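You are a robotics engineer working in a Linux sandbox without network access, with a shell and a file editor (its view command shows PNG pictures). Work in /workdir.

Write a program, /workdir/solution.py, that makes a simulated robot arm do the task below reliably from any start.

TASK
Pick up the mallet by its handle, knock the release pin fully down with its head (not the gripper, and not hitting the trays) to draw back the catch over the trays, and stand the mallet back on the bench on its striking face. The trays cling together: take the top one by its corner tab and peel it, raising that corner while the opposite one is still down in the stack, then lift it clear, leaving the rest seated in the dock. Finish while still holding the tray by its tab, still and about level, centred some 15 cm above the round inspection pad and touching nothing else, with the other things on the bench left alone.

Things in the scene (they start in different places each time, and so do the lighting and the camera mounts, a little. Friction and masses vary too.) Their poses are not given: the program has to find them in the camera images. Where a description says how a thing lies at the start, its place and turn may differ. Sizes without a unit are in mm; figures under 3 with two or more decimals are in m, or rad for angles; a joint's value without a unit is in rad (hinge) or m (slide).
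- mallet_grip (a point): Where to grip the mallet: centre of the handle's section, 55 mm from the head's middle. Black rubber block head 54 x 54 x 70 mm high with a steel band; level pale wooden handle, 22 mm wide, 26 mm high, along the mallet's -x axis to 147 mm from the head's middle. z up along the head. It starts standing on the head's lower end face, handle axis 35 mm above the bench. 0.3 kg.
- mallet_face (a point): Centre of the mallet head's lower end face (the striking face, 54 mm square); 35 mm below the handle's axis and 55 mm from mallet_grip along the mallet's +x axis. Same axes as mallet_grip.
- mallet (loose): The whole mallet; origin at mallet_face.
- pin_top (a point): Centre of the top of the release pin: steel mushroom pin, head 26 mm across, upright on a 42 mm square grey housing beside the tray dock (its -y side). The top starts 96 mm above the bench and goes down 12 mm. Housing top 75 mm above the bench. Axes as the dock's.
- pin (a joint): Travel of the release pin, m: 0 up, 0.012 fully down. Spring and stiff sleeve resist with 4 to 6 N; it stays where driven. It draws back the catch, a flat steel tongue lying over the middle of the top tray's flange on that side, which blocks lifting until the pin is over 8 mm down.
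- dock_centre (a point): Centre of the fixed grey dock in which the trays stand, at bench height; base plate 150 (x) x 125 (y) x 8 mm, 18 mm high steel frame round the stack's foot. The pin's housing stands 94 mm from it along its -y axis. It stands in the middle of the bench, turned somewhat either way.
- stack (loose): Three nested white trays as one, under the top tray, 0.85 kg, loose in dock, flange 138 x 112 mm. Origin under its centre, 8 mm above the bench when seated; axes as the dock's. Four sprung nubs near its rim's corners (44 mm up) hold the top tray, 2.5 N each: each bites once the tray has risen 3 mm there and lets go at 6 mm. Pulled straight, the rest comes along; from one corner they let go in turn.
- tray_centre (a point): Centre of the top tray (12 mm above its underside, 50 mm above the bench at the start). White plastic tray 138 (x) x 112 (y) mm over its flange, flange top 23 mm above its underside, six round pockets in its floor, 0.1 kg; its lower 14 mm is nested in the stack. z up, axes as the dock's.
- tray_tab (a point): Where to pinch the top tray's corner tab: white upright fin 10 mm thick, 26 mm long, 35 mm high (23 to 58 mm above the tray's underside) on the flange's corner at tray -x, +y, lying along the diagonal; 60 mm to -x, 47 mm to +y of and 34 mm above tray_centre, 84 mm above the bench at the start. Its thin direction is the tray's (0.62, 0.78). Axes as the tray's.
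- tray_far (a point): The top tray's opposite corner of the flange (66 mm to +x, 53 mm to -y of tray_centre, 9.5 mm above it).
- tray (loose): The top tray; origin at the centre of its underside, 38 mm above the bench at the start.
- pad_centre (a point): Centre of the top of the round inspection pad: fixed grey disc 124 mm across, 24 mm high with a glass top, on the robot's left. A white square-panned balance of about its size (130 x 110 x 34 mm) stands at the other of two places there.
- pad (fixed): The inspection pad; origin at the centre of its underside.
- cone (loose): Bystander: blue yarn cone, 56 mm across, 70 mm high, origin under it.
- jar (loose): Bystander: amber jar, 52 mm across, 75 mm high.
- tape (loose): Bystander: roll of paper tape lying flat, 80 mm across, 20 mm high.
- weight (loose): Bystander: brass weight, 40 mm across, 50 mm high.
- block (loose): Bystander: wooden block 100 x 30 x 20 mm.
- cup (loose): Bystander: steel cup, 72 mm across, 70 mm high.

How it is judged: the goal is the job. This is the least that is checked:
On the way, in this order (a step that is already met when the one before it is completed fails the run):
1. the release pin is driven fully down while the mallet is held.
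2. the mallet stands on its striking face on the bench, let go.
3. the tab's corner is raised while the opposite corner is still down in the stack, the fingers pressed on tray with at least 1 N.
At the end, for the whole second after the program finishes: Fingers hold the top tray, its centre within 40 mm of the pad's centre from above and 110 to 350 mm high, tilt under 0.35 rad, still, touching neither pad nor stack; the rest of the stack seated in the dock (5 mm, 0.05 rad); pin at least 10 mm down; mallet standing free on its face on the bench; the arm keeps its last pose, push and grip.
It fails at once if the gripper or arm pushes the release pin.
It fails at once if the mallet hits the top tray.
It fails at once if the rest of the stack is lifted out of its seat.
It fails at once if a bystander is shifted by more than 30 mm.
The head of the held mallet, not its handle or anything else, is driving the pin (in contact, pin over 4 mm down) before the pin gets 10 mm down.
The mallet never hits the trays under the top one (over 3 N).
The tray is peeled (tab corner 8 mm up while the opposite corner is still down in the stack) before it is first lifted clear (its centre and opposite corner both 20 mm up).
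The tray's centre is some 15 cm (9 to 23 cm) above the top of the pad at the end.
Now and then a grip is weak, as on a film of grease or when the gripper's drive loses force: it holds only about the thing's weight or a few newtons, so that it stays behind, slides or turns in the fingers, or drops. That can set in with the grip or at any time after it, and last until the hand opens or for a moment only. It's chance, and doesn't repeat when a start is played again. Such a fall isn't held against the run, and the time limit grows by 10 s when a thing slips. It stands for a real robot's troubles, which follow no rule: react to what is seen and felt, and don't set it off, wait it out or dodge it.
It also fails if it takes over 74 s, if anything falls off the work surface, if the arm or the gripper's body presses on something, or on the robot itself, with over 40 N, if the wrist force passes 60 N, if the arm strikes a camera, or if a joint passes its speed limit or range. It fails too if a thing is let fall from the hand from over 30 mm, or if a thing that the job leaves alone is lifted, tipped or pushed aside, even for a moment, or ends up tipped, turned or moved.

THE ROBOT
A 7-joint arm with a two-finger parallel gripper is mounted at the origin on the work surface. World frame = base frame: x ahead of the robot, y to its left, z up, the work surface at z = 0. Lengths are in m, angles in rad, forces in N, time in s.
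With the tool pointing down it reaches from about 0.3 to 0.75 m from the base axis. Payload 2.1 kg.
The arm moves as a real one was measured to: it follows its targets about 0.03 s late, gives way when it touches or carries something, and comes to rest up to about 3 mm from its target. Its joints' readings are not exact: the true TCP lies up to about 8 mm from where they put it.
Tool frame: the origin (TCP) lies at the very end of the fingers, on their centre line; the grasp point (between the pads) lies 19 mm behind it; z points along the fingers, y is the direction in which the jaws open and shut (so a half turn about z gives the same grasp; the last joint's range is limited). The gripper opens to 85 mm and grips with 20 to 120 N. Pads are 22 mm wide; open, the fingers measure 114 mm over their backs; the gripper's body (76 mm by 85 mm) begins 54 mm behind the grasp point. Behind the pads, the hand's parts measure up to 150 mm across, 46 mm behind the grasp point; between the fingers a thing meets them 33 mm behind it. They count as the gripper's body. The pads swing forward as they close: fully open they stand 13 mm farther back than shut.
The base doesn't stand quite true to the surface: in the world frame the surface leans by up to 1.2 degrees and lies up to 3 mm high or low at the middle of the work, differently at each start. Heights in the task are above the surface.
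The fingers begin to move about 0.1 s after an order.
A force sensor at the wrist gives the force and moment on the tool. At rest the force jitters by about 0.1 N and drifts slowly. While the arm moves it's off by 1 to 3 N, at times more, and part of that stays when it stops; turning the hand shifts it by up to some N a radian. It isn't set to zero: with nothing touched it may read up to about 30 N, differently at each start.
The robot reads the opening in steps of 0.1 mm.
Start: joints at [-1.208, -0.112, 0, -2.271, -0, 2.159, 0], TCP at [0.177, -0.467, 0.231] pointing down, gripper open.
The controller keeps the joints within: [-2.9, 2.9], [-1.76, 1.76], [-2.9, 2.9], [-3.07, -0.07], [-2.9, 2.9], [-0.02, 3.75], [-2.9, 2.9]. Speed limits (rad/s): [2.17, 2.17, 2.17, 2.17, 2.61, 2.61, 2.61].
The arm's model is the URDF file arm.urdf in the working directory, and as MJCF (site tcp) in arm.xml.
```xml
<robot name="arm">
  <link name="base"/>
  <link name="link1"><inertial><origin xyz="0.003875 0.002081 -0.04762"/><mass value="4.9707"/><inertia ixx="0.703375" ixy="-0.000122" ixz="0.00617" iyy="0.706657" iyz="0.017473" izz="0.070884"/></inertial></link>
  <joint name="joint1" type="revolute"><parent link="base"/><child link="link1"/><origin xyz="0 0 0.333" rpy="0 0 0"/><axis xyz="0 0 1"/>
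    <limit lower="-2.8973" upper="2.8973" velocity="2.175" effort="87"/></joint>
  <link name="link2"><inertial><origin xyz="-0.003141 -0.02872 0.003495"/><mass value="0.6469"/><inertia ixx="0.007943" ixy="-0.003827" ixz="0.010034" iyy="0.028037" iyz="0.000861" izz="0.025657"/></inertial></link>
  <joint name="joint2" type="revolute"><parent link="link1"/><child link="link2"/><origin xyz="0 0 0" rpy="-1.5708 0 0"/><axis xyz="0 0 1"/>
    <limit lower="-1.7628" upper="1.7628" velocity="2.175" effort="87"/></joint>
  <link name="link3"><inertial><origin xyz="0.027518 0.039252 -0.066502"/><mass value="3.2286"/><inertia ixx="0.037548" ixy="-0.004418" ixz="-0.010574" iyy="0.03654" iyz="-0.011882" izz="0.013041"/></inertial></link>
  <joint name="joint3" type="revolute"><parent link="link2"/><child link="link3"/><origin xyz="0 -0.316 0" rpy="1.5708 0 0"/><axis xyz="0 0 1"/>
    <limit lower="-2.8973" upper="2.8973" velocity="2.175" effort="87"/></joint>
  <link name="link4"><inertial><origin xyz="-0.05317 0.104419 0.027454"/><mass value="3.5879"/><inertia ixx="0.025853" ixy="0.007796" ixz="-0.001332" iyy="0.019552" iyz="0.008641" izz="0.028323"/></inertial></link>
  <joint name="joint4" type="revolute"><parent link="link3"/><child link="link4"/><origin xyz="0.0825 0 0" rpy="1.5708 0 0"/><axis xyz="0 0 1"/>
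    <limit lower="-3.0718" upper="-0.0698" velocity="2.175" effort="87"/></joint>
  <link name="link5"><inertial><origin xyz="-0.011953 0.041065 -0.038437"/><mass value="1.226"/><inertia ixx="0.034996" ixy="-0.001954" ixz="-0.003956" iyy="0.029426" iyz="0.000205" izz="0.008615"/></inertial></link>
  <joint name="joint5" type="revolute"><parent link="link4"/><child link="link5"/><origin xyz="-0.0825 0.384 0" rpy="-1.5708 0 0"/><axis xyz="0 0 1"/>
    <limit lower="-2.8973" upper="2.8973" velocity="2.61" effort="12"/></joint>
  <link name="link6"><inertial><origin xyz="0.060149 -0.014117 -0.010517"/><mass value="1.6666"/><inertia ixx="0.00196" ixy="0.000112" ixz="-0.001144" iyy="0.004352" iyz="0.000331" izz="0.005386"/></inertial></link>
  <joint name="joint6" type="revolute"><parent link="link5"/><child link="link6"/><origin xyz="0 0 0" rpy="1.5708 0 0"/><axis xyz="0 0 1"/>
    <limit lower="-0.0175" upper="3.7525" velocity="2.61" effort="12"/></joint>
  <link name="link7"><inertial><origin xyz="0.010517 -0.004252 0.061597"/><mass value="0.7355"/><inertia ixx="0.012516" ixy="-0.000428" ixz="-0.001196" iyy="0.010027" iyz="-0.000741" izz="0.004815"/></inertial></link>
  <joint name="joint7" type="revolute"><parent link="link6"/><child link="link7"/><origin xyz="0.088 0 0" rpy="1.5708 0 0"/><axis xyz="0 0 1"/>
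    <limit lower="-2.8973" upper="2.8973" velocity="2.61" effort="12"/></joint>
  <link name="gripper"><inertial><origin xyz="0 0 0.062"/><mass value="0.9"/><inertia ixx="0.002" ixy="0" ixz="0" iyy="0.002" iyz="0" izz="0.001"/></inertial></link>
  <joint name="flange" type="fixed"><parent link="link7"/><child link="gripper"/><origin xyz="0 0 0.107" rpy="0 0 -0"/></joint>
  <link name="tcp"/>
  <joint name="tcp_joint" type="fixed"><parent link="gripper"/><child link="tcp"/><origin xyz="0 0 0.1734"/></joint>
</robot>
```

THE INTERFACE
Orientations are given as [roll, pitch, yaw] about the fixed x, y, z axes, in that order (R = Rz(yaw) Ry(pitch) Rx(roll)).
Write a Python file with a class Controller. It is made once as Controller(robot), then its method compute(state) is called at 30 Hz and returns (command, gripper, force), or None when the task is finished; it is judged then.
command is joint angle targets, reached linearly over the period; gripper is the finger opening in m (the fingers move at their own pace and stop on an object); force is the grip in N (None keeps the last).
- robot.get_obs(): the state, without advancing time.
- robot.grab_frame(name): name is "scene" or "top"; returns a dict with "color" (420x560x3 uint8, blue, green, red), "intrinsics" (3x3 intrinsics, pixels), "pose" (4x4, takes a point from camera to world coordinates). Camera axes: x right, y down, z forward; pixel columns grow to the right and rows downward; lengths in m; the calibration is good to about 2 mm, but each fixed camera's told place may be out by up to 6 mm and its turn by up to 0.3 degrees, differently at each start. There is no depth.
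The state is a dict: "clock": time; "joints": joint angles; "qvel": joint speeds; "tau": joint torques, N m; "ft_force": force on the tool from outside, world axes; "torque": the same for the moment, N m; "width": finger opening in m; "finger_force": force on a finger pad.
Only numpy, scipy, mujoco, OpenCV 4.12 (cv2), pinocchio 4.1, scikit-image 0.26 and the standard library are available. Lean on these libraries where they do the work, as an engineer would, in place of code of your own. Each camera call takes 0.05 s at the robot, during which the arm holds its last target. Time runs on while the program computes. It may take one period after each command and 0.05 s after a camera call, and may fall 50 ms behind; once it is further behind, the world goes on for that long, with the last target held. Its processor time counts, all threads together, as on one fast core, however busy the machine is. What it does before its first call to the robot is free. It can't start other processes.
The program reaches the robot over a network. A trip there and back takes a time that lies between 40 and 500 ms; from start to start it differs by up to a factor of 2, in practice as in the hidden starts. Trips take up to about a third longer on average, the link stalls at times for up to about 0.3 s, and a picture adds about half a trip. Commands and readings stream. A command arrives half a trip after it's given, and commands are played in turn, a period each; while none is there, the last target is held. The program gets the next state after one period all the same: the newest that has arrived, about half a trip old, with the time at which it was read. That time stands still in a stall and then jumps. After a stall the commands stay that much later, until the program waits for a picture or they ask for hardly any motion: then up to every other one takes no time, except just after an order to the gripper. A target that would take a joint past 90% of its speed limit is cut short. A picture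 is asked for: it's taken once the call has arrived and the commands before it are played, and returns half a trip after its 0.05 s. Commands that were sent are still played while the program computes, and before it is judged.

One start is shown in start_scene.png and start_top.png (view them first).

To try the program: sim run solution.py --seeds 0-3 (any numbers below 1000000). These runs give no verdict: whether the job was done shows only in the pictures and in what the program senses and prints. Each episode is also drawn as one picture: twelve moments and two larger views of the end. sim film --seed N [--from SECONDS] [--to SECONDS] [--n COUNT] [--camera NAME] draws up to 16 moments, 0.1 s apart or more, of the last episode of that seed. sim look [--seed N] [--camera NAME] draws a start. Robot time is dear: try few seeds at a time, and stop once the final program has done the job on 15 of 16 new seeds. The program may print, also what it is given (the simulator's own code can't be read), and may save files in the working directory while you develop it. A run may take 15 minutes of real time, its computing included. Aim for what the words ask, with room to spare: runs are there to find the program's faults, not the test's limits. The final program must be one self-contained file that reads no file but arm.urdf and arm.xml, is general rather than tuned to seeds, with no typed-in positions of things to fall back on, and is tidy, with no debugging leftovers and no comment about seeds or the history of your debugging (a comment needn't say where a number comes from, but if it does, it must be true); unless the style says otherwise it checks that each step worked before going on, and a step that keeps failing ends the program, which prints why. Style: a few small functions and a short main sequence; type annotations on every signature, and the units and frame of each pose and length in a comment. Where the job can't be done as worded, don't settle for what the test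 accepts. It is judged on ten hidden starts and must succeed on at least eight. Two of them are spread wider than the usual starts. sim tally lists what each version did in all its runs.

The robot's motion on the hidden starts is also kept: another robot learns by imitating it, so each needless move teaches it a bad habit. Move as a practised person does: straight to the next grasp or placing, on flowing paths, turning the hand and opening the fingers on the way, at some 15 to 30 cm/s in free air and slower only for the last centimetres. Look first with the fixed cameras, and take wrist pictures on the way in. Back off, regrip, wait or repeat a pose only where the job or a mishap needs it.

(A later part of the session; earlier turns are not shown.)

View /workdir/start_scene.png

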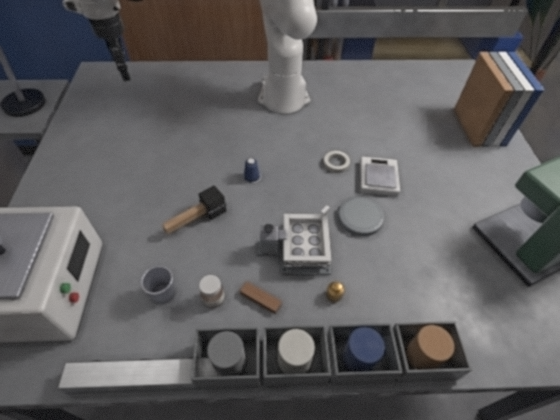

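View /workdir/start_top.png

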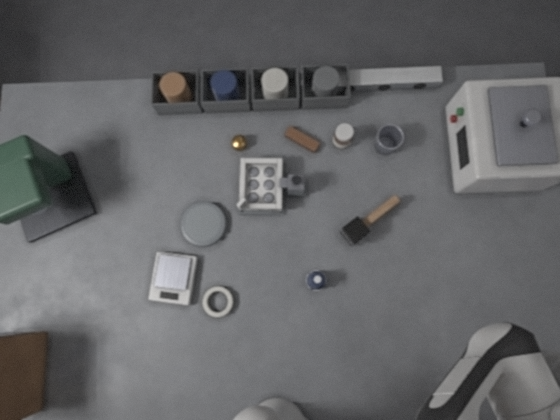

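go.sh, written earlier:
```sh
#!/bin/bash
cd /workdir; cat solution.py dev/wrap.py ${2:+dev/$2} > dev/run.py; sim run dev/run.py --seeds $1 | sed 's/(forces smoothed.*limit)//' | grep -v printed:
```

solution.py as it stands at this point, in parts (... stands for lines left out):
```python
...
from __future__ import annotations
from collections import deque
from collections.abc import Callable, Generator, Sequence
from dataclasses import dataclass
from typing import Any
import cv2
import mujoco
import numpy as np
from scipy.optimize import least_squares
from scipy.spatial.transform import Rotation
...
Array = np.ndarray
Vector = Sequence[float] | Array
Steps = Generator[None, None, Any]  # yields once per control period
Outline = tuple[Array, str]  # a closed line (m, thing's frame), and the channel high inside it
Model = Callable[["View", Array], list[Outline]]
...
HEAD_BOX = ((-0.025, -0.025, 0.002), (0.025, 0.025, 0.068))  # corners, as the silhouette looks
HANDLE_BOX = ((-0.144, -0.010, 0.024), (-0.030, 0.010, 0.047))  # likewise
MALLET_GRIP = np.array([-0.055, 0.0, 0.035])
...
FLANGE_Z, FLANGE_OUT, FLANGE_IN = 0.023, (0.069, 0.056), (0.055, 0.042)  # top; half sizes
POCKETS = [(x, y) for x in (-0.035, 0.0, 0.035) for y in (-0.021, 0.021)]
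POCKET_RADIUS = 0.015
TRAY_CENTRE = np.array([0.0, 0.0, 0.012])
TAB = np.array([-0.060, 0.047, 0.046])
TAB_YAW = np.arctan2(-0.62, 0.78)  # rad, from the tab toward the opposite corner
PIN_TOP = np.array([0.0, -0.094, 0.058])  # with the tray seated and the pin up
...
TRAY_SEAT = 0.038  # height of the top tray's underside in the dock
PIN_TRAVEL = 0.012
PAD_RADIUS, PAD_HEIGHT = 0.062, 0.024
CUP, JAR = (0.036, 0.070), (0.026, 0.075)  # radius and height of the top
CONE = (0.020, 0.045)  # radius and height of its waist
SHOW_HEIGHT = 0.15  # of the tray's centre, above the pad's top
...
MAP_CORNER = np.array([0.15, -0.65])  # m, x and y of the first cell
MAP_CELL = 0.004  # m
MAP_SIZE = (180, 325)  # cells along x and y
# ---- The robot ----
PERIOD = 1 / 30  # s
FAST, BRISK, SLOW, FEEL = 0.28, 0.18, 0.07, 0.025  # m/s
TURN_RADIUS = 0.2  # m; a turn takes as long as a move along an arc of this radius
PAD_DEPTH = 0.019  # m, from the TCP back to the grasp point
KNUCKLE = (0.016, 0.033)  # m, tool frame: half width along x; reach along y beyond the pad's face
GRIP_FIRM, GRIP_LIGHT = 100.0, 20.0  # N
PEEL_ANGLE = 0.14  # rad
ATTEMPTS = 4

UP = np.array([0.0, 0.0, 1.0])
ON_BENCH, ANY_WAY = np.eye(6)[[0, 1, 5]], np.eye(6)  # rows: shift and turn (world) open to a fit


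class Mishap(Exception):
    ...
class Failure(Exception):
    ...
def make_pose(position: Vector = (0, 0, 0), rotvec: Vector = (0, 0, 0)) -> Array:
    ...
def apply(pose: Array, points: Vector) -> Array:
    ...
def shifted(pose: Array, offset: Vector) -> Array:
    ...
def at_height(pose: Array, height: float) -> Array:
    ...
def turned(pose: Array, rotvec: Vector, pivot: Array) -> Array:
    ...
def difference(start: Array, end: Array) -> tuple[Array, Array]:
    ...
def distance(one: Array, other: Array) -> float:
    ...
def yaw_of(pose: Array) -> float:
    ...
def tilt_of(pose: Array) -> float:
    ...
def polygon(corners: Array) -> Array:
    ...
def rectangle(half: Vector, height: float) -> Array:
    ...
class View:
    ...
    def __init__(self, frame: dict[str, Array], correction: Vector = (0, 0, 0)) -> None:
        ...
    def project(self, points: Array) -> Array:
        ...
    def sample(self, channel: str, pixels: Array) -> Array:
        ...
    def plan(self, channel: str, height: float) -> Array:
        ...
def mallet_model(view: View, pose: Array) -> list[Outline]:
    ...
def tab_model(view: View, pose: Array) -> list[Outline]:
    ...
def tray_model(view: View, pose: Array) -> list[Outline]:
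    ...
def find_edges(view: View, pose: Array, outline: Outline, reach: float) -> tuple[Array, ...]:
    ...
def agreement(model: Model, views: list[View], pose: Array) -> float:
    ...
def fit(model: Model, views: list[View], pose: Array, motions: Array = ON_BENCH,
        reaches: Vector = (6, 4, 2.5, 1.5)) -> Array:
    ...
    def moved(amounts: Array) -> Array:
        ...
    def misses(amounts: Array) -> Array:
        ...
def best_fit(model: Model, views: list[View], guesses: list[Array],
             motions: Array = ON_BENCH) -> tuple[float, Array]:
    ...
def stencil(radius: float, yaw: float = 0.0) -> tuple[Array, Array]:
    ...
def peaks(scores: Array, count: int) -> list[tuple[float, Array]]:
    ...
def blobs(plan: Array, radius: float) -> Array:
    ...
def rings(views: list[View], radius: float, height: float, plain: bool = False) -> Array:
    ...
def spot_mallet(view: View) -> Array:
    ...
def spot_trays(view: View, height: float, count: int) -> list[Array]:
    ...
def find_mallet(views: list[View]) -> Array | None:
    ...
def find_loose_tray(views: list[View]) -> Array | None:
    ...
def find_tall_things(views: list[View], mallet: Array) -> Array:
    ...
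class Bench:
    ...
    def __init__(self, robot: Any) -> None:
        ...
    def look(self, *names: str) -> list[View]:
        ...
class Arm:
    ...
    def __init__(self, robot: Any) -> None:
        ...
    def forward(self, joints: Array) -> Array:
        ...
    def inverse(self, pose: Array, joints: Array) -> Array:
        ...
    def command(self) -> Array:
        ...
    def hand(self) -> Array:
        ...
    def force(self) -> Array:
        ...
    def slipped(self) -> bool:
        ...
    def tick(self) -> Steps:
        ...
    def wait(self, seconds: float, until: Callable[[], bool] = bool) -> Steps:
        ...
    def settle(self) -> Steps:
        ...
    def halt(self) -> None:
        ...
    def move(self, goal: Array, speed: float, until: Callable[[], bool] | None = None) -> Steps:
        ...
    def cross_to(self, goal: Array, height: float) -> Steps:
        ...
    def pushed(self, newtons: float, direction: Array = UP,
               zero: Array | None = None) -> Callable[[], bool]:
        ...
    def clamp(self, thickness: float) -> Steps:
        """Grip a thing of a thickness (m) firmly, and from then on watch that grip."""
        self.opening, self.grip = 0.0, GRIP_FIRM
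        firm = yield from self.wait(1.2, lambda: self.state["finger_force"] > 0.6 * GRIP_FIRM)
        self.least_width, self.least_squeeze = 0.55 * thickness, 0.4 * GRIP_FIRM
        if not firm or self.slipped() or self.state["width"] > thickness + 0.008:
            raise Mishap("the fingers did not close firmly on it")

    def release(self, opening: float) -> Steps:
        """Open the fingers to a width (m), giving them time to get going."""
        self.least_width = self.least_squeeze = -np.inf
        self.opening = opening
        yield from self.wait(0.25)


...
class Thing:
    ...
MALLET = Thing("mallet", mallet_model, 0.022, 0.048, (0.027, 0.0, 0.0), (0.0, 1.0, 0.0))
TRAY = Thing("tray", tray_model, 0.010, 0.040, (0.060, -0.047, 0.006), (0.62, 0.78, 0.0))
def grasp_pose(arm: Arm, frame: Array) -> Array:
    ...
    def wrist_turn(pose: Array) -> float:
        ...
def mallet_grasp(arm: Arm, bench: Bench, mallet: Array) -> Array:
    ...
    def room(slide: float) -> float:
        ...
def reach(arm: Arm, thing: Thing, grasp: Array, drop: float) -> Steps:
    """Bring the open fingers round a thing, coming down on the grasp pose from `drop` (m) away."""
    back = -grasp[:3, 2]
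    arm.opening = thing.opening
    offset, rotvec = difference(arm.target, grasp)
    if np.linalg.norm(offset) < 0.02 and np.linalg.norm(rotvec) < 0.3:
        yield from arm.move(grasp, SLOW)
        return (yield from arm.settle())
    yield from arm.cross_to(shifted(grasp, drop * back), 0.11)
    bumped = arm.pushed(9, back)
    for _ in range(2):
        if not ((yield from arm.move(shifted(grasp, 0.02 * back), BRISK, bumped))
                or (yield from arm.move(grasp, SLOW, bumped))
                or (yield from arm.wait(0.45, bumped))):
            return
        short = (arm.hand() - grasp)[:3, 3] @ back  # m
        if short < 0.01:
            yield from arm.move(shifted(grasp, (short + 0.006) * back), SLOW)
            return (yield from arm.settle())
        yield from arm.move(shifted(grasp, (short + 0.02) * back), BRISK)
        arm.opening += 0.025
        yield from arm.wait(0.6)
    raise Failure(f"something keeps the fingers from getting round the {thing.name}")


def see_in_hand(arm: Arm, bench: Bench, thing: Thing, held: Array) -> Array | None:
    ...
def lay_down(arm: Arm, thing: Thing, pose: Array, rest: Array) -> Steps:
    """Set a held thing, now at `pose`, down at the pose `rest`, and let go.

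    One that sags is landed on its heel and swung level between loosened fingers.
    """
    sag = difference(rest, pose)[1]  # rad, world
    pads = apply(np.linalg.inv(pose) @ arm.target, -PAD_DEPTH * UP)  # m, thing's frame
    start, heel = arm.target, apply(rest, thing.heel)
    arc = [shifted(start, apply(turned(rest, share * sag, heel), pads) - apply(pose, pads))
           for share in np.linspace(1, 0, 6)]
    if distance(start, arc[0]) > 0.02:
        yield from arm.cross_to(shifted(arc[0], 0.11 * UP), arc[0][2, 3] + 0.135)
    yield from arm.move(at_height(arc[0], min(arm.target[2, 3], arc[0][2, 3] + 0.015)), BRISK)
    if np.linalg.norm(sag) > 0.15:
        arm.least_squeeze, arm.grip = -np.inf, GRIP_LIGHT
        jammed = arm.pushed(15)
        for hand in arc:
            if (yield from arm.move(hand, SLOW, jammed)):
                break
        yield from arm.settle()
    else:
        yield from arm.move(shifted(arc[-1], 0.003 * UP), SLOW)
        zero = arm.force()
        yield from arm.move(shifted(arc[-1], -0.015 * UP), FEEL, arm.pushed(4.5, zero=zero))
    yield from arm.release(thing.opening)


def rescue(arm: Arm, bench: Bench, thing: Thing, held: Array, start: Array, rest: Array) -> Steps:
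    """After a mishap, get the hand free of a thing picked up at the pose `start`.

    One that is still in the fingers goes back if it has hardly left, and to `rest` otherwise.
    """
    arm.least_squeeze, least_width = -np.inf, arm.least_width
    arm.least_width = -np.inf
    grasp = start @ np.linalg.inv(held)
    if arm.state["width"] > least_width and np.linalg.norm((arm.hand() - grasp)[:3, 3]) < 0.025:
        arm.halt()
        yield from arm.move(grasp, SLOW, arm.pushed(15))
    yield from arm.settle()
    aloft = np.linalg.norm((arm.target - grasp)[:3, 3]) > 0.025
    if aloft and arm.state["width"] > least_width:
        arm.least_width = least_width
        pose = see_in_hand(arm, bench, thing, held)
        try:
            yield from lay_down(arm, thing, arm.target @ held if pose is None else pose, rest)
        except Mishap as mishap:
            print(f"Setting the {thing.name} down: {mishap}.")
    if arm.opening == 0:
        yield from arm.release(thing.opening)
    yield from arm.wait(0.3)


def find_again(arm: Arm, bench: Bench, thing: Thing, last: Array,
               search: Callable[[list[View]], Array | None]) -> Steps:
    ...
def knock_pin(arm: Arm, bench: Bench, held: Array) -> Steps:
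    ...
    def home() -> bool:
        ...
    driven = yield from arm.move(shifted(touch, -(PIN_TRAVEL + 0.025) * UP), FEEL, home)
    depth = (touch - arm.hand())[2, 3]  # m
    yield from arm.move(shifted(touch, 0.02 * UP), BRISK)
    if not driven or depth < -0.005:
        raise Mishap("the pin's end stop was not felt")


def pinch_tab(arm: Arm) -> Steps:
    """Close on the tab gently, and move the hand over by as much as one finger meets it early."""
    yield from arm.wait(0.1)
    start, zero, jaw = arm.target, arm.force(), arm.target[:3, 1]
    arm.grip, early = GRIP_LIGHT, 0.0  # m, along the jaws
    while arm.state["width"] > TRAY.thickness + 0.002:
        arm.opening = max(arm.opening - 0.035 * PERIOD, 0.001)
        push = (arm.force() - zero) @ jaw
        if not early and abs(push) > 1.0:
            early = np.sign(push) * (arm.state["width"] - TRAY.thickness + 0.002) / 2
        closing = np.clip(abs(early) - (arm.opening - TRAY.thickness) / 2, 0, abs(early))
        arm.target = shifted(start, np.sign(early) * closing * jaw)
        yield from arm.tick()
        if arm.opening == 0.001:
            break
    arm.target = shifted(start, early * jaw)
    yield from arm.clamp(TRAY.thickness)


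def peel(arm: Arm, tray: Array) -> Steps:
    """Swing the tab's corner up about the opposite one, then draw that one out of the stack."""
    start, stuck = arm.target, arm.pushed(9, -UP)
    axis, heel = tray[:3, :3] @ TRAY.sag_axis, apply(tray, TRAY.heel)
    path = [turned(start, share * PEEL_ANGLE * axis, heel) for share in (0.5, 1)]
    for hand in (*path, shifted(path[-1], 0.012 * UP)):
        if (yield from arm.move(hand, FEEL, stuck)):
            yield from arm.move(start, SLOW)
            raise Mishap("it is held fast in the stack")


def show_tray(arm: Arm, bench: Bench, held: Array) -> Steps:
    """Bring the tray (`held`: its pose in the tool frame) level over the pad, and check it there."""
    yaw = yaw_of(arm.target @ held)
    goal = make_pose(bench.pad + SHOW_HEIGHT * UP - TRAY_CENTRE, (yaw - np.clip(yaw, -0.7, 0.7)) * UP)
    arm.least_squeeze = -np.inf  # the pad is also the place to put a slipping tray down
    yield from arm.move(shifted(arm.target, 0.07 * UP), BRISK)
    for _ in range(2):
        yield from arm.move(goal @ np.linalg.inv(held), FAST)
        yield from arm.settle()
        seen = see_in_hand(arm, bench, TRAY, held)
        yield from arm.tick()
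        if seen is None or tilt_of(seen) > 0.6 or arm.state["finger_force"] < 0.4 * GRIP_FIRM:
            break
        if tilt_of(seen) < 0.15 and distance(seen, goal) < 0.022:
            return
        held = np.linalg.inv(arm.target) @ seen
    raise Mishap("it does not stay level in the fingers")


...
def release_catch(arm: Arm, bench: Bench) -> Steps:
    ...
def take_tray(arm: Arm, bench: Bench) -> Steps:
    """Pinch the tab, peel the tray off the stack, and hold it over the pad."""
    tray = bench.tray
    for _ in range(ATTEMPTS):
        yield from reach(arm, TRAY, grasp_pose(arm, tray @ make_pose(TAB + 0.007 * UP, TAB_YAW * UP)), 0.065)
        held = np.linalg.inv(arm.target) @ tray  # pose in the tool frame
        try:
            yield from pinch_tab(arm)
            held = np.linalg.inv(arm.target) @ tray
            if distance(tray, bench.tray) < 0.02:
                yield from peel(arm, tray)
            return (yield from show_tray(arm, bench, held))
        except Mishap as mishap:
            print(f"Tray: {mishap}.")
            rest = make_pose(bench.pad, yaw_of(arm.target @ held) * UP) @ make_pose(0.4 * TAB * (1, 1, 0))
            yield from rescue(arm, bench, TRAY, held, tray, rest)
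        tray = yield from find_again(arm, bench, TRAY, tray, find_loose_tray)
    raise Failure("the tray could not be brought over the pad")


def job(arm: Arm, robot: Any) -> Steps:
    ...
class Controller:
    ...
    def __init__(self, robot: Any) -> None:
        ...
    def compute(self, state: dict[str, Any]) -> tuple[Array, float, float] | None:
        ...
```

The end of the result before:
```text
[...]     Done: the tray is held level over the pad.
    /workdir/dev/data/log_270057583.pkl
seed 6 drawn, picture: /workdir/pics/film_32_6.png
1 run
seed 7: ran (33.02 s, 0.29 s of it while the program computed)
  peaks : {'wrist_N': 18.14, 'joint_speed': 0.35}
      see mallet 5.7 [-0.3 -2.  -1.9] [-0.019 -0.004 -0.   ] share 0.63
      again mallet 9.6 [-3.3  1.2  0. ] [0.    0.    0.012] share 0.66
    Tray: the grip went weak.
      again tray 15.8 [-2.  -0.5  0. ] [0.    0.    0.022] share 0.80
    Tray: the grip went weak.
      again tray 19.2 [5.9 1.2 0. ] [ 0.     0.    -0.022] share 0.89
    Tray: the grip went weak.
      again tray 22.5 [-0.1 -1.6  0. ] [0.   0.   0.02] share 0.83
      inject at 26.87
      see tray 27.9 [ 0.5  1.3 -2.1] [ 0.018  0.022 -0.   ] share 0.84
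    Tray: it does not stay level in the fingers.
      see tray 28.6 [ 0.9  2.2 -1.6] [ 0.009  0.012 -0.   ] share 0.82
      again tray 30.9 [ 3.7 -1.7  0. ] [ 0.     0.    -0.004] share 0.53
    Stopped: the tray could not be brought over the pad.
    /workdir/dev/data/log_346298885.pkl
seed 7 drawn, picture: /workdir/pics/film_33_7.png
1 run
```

```bash
cd /workdir/dev; python plot.py data/log_270057583.pkl 12 28 z.png; python plot.py data/log_346298885.pkl 12.5 31 z2.png
```

View /workdir/dev/z.png

View /workdir/dev/z2.png

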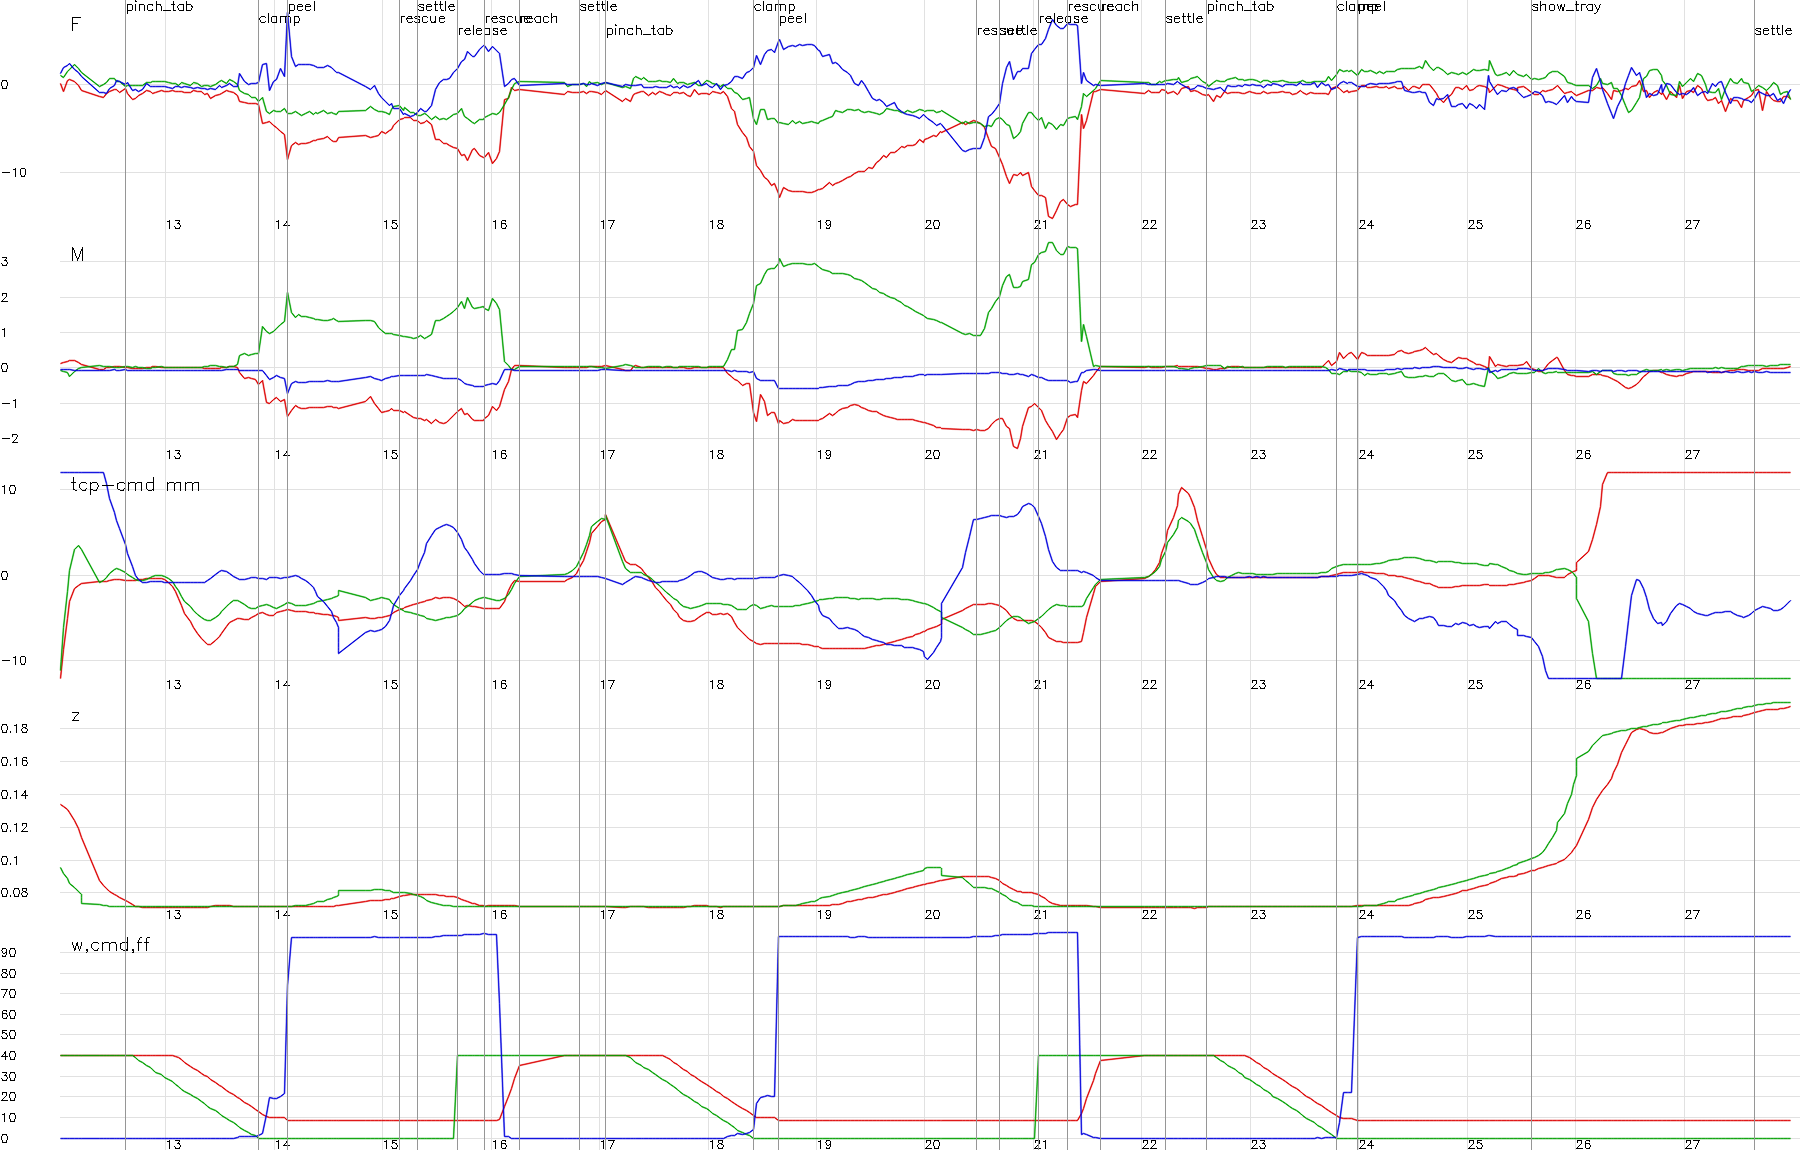

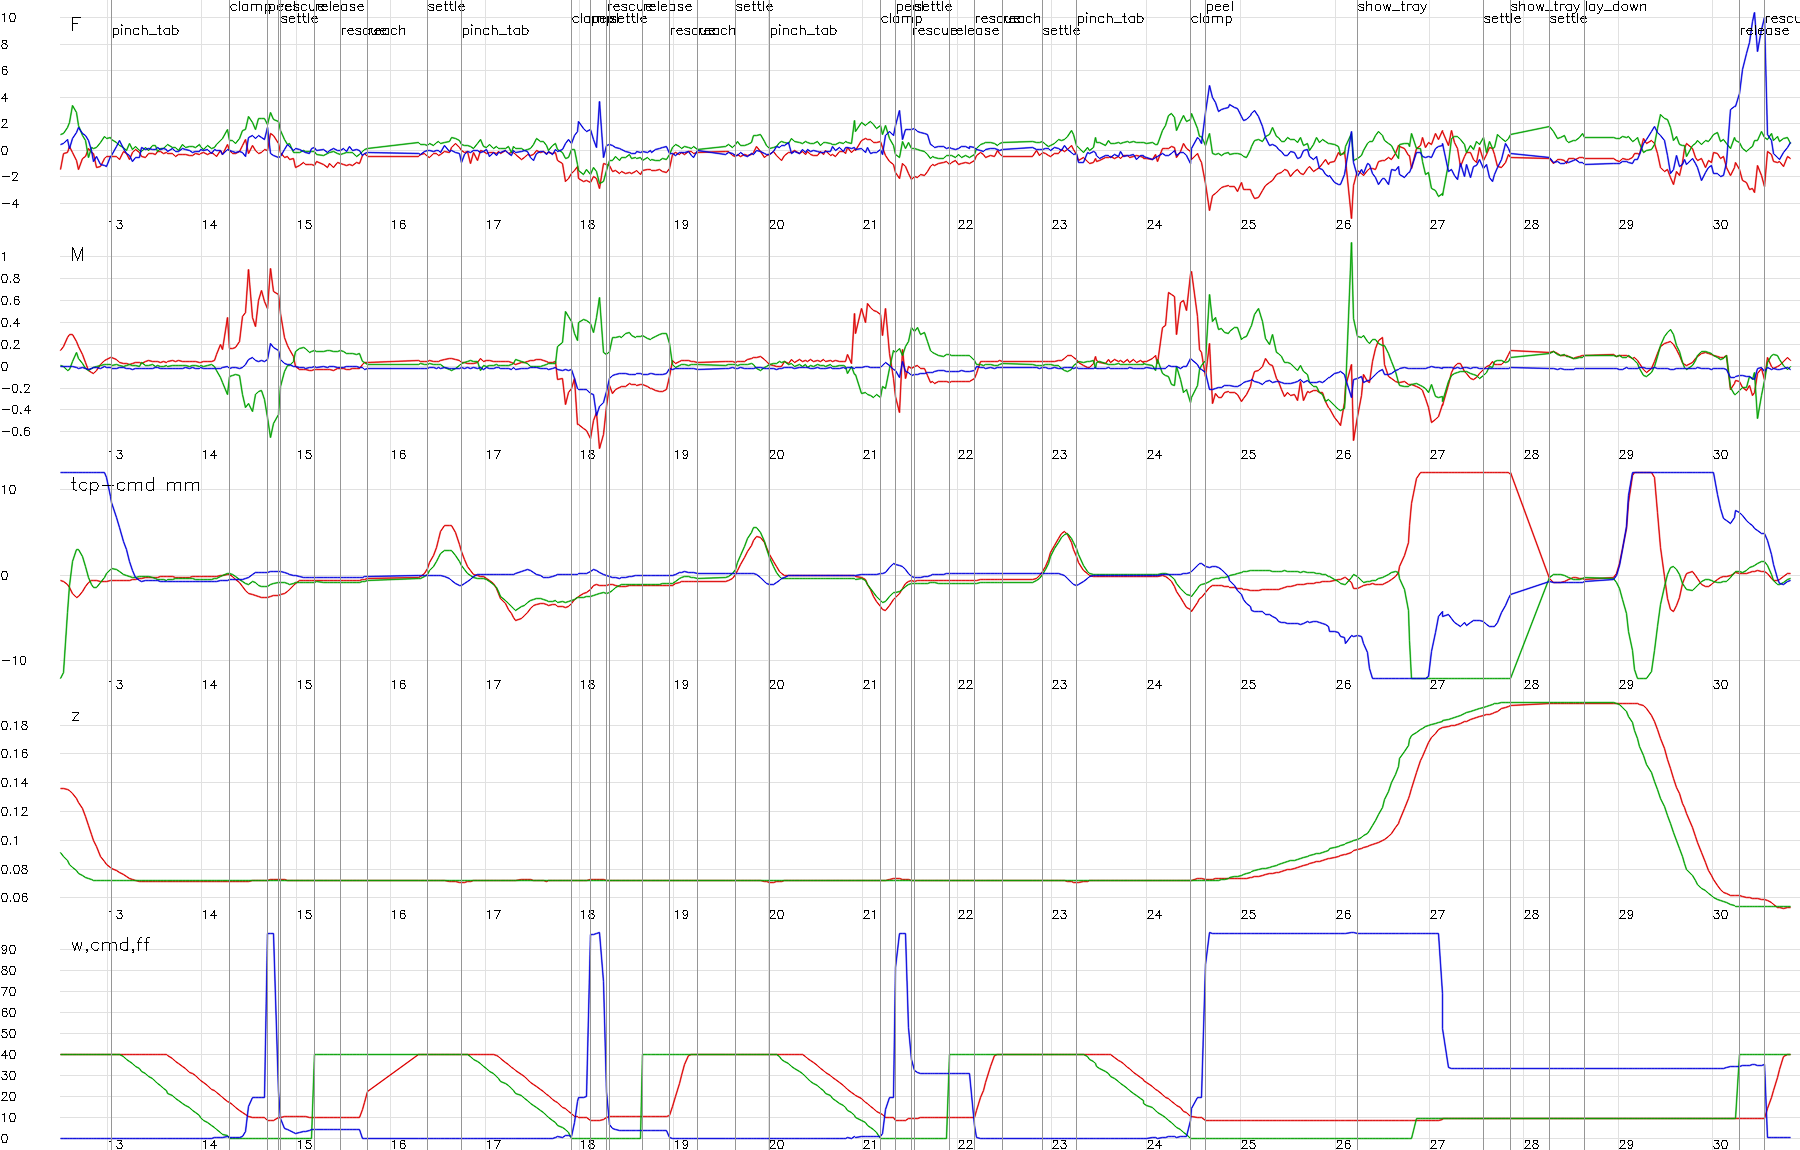

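```bash
cd /workdir/dev; python - <<'E'
import pickle,numpy as np
np.set_printoptions(precision=2,suppress=True,linewidth=250)
for n in (102218950,346298885,270057583,98861279):
    L=pickle.load(open(f'data/log_{n}.pkl' if n>1e8 else f'data/log_{n}.pkl','rb'))[0]
    i=[k for k,l in enumerate(L) if l['tag']=='pinch_tab'][0];S=L[i:i+46];T=S[0]['cmd']
    print(n);print('w ',np.array([l['width']*1e3 for l in S[14:]]).round(1));print('ff',np.array([l['finger_force'] for l in S[14:]]))
    print('F ',np.array([(l['ft_force']-S[3]['ft_force'])@T[:3,1] for l in S[14:]]));print('M ',np.array([-(l['torque']-S[3]['torque'])@T[:3,0]/.2 for l in S[14:]]))
    print('max ff free',max(l['finger_force'] for l in L if l['tag']=='reach' and l['width']>.039))
L=pickle.load(open('data/log_270057583.pkl','rb'))[0];print([(round(l['width']*1e3,1),round(l['finger_force'])) for l in L if 4.9<l['clock']<5.4])
E
```

```text
102218950
w  [35.5 34.4 33.3 32.1 31.  29.7 28.5 27.4 26.1 25.1 23.8 22.8 21.6 20.4 19.2 18.1 17.1 15.8 14.6 13.5 12.4 11.3 10.   9.9  9.9  9.9  8.3  8.2  8.2  8.2  8.2  8.2]
ff [ 0.    0.    0.    0.    0.    0.    0.    0.    0.    0.43  0.29  0.36  0.32  0.31  0.29  0.31  0.52  0.89  0.83  0.88  0.93  1.4  15.47 19.32 19.29 19.29 97.95 97.21 97.27 97.43 97.76 97.42]
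F  [ 0.12 -0.11 -0.11 -0.05 -0.02  0.02 -0.1  -0.06 -0.08 -0.62 -0.96 -0.77 -0.56 -0.64 -0.67 -0.66 -1.38 -1.89 -1.86 -2.01 -1.86 -2.21 -3.07 -2.72 -3.25 -2.53 -3.22 -2.19 -0.79 -0.5   0.62 -0.17]
M  [ 0.04  0.01 -0.01  0.03 -0.01  0.   -0.03 -0.01  0.02 -1.14 -1.08 -1.02 -0.77 -0.74 -0.76 -0.69 -1.55 -2.33 -2.36 -2.3  -2.34 -2.99 -4.01 -3.69 -4.12 -3.48 -5.15 -2.99 -1.29 -1.01  0.45 -0.21]
max ff free 0.0
346298885
w  [40.  40.  40.  40.  39.4 37.8 36.7 35.5 34.3 33.1 31.4 30.8 29.7 27.9 27.4 26.4 25.  23.2 22.7 21.5 20.4 19.2 17.4 16.9 15.8 14.6 13.3 12.2 11.  10.1  9.8  9.8]
ff [ 0.    0.    0.    0.    0.    0.    0.    0.    0.    0.    0.    0.    0.    0.    0.    0.    0.    0.    0.04  0.16  0.28  0.36  0.71  0.28  0.29  0.31  0.37  0.83  2.93 15.23 19.31 19.31]
F  [ 0.15 -0.02  0.11 -0.06 -0.05  0.14  0.25  0.25 -0.    0.12  0.15  0.19  0.09  0.03  0.03  0.14  0.09  0.06  0.2   0.16 -0.38 -0.25 -1.25 -0.38 -0.19 -0.12 -0.44 -1.1  -1.57 -1.31 -1.48 -0.91]
M  [-0.04 -0.03 -0.04 -0.02 -0.06 -0.03 -0.04 -0.03 -0.03 -0.05 -0.08 -0.01 -0.02 -0.04 -0.02 -0.06 -0.03 -0.01 -0.09 -0.42 -0.91 -0.98 -2.29 -0.79 -0.75 -0.75 -0.94 -2.3  -2.89 -3.91 -2.91 -2.04]
max ff free 0.0
270057583
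w  [39.4 39.  37.8 36.7 34.8 33.7 32.5 31.4 30.2 29.7 28.4 26.7 25.5 25.  23.2 22.1 20.9 19.8 19.1 17.4 16.2 15.1 13.9 12.8 11.6 10.6 10.1  9.9  9.9  9.9  9.9  8.6]
ff [ 0.    0.    0.    0.    0.    0.    0.    0.    0.    0.    0.    0.    0.    0.    0.    0.    0.    0.02  0.75  0.71  0.6   0.65  0.72  1.    2.22 11.37 19.56 19.35 19.33 20.34 21.48 74.1 ]
F  [-0.84 -0.65 -0.85 -0.72 -0.59 -0.94 -0.79 -0.61 -0.4  -0.46 -0.01 -0.31 -0.64 -0.8  -0.85 -1.05 -0.81 -0.34  0.61  0.92  1.02  1.26  1.2   1.55  3.12  3.89  3.98  4.18  4.33  4.78  4.85  7.44]
M  [-0.12 -0.07 -0.08 -0.06 -0.14 -0.11 -0.09 -0.05  0.02  0.08  0.15  0.12  0.08 -0.05 -0.08 -0.12 -0.12  0.3   1.63  2.41  2.11  2.28  2.43  2.89  5.68  6.82  6.78  6.62  6.77  7.54  7.8  12.57]
max ff free 0.0
98861279
w  [36.1 34.8 34.3 33.1 32.1 30.2 29.1 27.9 27.3 25.5 25.1 23.2 22.1 21.5 19.8 18.5 17.9 16.2 15.1 13.9 12.8 12.2 10.5  9.7  9.7  9.7  9.7  9.7  7.9  7.9  7.9  7.9]
ff [  0.     0.     0.     0.     0.     0.     0.     0.     0.     0.     0.     0.     0.     0.     0.     0.     0.     0.3    0.19   0.65   0.65   0.41   2.28  21.57  19.41  19.41  19.41  19.43 100.06 100.05 100.05  99.98]
F  [ 0.1   0.04 -0.04 -0.16 -0.03 -0.05 -0.07 -0.15  0.07 -0.03  0.19 -0.12  0.21  0.2  -0.13  0.06  0.2  -0.36 -0.1  -1.39 -1.72 -0.94 -1.37 -1.24 -0.6  -0.33 -0.82 -1.52 -0.22 -0.16 -0.16  0.47]
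M  [-0.02  0.01  0.02  0.02 -0.01  0.   -0.02  0.02 -0.01 -0.    0.01 -0.01 -0.01  0.   -0.02  0.03 -0.01 -0.55 -0.66 -2.15 -2.26 -1.2  -2.29 -3.65 -1.77 -1.5  -2.05 -2.64 -1.24 -1.01 -1.01 -0.24]
max ff free 0.0
[(20.8, 97), (20.8, 97), (20.8, 97), (20.8, 97), (20.8, 97), (20.8, 97), (20.8, 97), (20.8, 97), (20.8, 97), (20.8, 97), (21.2, 72), (21.5, 47), (21.5, 45), (21.5, 45), (21.5, 45)]
```

```bash
cd /workdir; python - <<'E'
s=open('solution.py').read()
a=s.index('def pinch_tab');b=s.index('def show_tray')
s=s[:a]+'''def pinch_tab(arm: Arm) -> Steps:
    """Close on the tab gently, and move the hand over by as much as one finger meets it early."""
    start, free, early = arm.target, arm.state["torque"], 0.0  # early: m, along the jaws
    arm.grip = GRIP_LIGHT
    while arm.state["width"] > TRAY.thickness + 0.002 and arm.opening > 0:
        if arm.state["finger_force"] < 0.02:
            free = arm.state["torque"]
        elif not early and arm.state["finger_force"] > 0.15:
            side = np.sign((free - arm.state["torque"]) @ start[:3, 0])
            early = side * (arm.state["width"] - TRAY.thickness) / 2
        arm.opening = max(arm.opening - 0.035 * PERIOD * arm.fresh, 0.0)
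        due = np.clip(abs(early) - (arm.opening - TRAY.thickness) / 2, 0, abs(early))
        arm.target = shifted(start, np.sign(early) * due * start[:3, 1])
        yield from arm.tick()
    arm.target = shifted(start, early * start[:3, 1])


def peel(arm: Arm, tray: Array, stuck: Callable[[], bool]) -> Steps:
    """Swing the tab's corner up about the opposite one, then draw that one out of the stack."""
    start, axis, heel = arm.target, tray[:3, :3] @ TRAY.sag_axis, apply(tray, TRAY.heel)
    path = [turned(start, share * PEEL_ANGLE * axis, heel) for share in (0.5, 1)]
    for hand in (*path, shifted(path[-1], 0.012 * UP)):
        if (yield from arm.move(hand, FEEL, stuck)):
            yield from arm.move(start, SLOW)
            yield from arm.wait(0.6)
            raise Mishap("it is held fast in the stack")


'''+s[b:]
s=s.replace('''        held = np.linalg.inv(arm.target) @ tray  # pose in the tool frame
        try:
            yield from pinch_tab(arm)
            held = np.linalg.inv(arm.target) @ tray
''','''        stuck = arm.pushed(9, -UP)
        yield from pinch_tab(arm)
        held = np.linalg.inv(arm.target) @ tray  # pose in the tool frame
        try:
            yield from arm.clamp(TRAY.thickness)
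''').replace('peel(arm, tray)\n','peel(arm, tray, stuck)\n').replace('ATTEMPTS = 4','ATTEMPTS = 7')
s=s.replace('''    if np.linalg.norm(offset) < 0.02 and np.linalg.norm(rotvec) < 0.3:
        yield from arm.move(grasp, SLOW)
        return (yield from arm.settle())
''','''    if np.linalg.norm(offset) < 0.02 and np.linalg.norm(rotvec) < 0.3:  # they are round it already
        offset -= (offset @ grasp[:3, 1]) * grasp[:3, 1]
        if np.linalg.norm(offset) > 0.005 or np.linalg.norm(rotvec) > 0.08:
            yield from arm.move(shifted(grasp, (arm.target - grasp)[:3, 3] + offset), SLOW)
            yield from arm.settle()
        return
''')
s=s.replace('''        arm.least_squeeze, arm.grip = -np.inf, GRIP_LIGHT
''','''        arm.loosen()
''').replace('''    def release(self''','''    def loosen(self) -> None:
        """Ease a firm grip, so that the thing can turn between the pads."""
        self.least_squeeze, self.grip = -np.inf, GRIP_LIGHT
        if self.state["finger_force"] > GRIP_LIGHT:
            self.opening = self.state["width"] + (self.state["finger_force"] - 40) / PAD_STIFFNESS

    def release(self''').replace('PEEL_ANGLE =','PAD_STIFFNESS = 60000.0  # N per m of opening\nPEEL_ANGLE =').replace('''    if arm.opening == 0:
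''','''    if arm.opening < thing.opening:
''')
open('solution.py','w').write(s)
E
cd dev; . mk.sh; mk injA.py knock_pin 0.9 99 0.02175 False; ./go.sh 6,8,9 injA.py;  mk injB.py show_tray 0.6 99 0.00987 False; ./go.sh 7,10 injB.py
```

```text
seed 6: ran (27.03 s, 0.38 s of it while the program computed)
  peaks : {'wrist_N': 22.02, 'joint_speed': 0.61}
      inject at 4.81
    Mallet: the grip went weak.
      see mallet 5.7 [-0.   0.  -1.7] [-0.006 -0.003  0.   ] share 0.59
      again mallet 8.8 [-4.3 -0.5  0. ] [ 0.     0.    -0.006] share 0.52
      see mallet 11.3 [5.4 2.6 1.3] [ 0.023  0.011 -0.   ] share 0.57
      again mallet 16.1 [-1.7  0.8  0. ] [0.    0.    0.013] share 0.51
      see tray 24.7 [-2.3 -5.5  3.5] [ 0.003  0.004 -0.   ] share 0.76
    Done: the tray is held level over the pad.
    /workdir/dev/data/log_481112427.pkl
seed 8: ran (26.89 s, 0.25 s of it while the program computed)
  peaks : {'wrist_N': 18.78, 'joint_speed': 0.47}
      inject at 4.86
    Mallet: the grip went weak.
      see mallet 5.7 [0.  1.7 0. ] [-0.02   0.008 -0.   ] share 0.67
      again mallet 8.7 [-2.8 -0.7  0. ] [ 0.     0.    -0.025] share 0.62
      see mallet 11.5 [-0.4 -4.8 -0.5] [-0.001  0.001  0.   ] share 0.72
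      again mallet 15.9 [-0.5  0.3  0. ] [0.    0.    0.019] share 0.59
      see tray 24.6 [-1.1 -2.9 -3.6] [-0.001 -0.001  0.   ] share 0.82
    Done: the tray is held level over the pad.
    /workdir/dev/data/log_484019758.pkl
seed 9: ran (24.87 s, 0.22 s of it while the program computed)
  peaks : {'wrist_N': 14.03, 'joint_speed': 0.34}
      inject at 4.60
    Mallet: the grip went weak.
      see mallet 5.2 [-0.1  2.7  1.4] [ 0.007  0.    -0.   ] share 0.64
      again mallet 7.7 [-1.7 -1.4  0. ] [ 0.     0.    -0.004] share 0.56
      see mallet 10.4 [0.  0.4 0.8] [ 0.003  0.    -0.   ] share 0.59
      again mallet 14.4 [0.2 0.6 0. ] [0.    0.    0.003] share 0.55
      see tray 22.8 [-1.5 -3.6  2.6] [ 0.01   0.012 -0.   ] share 0.59
    Done: the tray is held level over the pad.
    /workdir/dev/data/log_479712419.pkl
seed 6 drawn, picture: /workdir/pics/film_36_6.png
seed 8 drawn, picture: /workdir/pics/film_36_8.png
seed 9 drawn, picture: /workdir/pics/film_36_9.png
3 run
seed 7: ran (46.91 s, 0.32 s of it while the program computed)
  peaks : {'wrist_N': 18.29, 'joint_speed': 0.35}
      see mallet 5.7 [-0.3 -2.1 -2. ] [-0.022 -0.004 -0.   ] share 0.60
      again mallet 9.6 [-3.4  1.1  0. ] [0.    0.    0.013] share 0.66
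      inject at 16.90
      see tray 18.0 [1.  2.4 1.1] [ 0.01   0.013 -0.   ] share 0.83
    Tray: it does not stay level in the fingers.
      see tray 18.9 [ 0.5  1.3 -1. ] [ 0.017  0.021 -0.   ] share 0.83
      again tray 21.4 [ 5.9 -3.   0. ] [0.    0.    0.019] share 0.49
    Tray: the fingers did not close firmly on it.
      again tray 27.2 [0.8 0.3 0. ] [ 0.     0.    -0.011] share 0.49
    Tray: the fingers did not close firmly on it.
      again tray 30.8 [-1.   0.4  0. ] [ 0.    0.   -0.01] share 0.53
    Tray: the fingers did not close firmly on it.
      again tray 34.3 [ 0.1 -0.2  0. ] [0.    0.    0.006] share 0.53
    Tray: the fingers did not close firmly on it.
      again tray 37.8 [ 0.9 -0.2  0. ] [0.    0.    0.006] share 0.49
    Tray: the fingers did not close firmly on it.
      again tray 41.3 [-0.8  0.3  0. ] [ 0.     0.    -0.006] share 0.52
    Tray: the fingers did not close firmly on it.
      again tray 44.8 [ 0.7 -0.2  0. ] [0.    0.    0.005] share 0.50
    Stopped: the tray could not be brought over the pad.
    /workdir/dev/data/log_554046186.pkl
seed 10: ran (37.16 s, 0.95 s of it while the program computed)
  peaks : {'wrist_N': 12.04, 'joint_speed': 0.39}
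      see mallet 5.5 [ 0.1  3.3 -0.9] [0.017 0.005 0.   ] share 0.58
      again mallet 9.2 [-0.1  0.2  0. ] [0.    0.    0.017] share 0.55
      inject at 16.12
      see tray 17.8 [-1.1 -3.3 -0.8] [0.017 0.022 0.   ] share 0.62
    Tray: it does not stay level in the fingers.
      see tray 18.5 [-1.4 -4.4 -3. ] [0.027 0.034 0.   ] share 0.65
      again tray 21.0 [ 4.7 -1.9  0. ] [0.    0.    0.016] share 0.50
    Tray: the fingers did not close firmly on it.
      again tray 28.8 [-313.3  325.3   -6.2] [0.02  0.011 0.304] share 0.42
      see tray 35.1 [-0.3 -0.9  1.6] [-0.001 -0.001 -0.   ] share 0.67
    Done: the tray is held level over the pad.
    /workdir/dev/data/log_545563947.pkl
seed 7 drawn, picture: /workdir/pics/film_38_7.png
seed 10 drawn, picture: /workdir/pics/film_38_10.png
2 run
```

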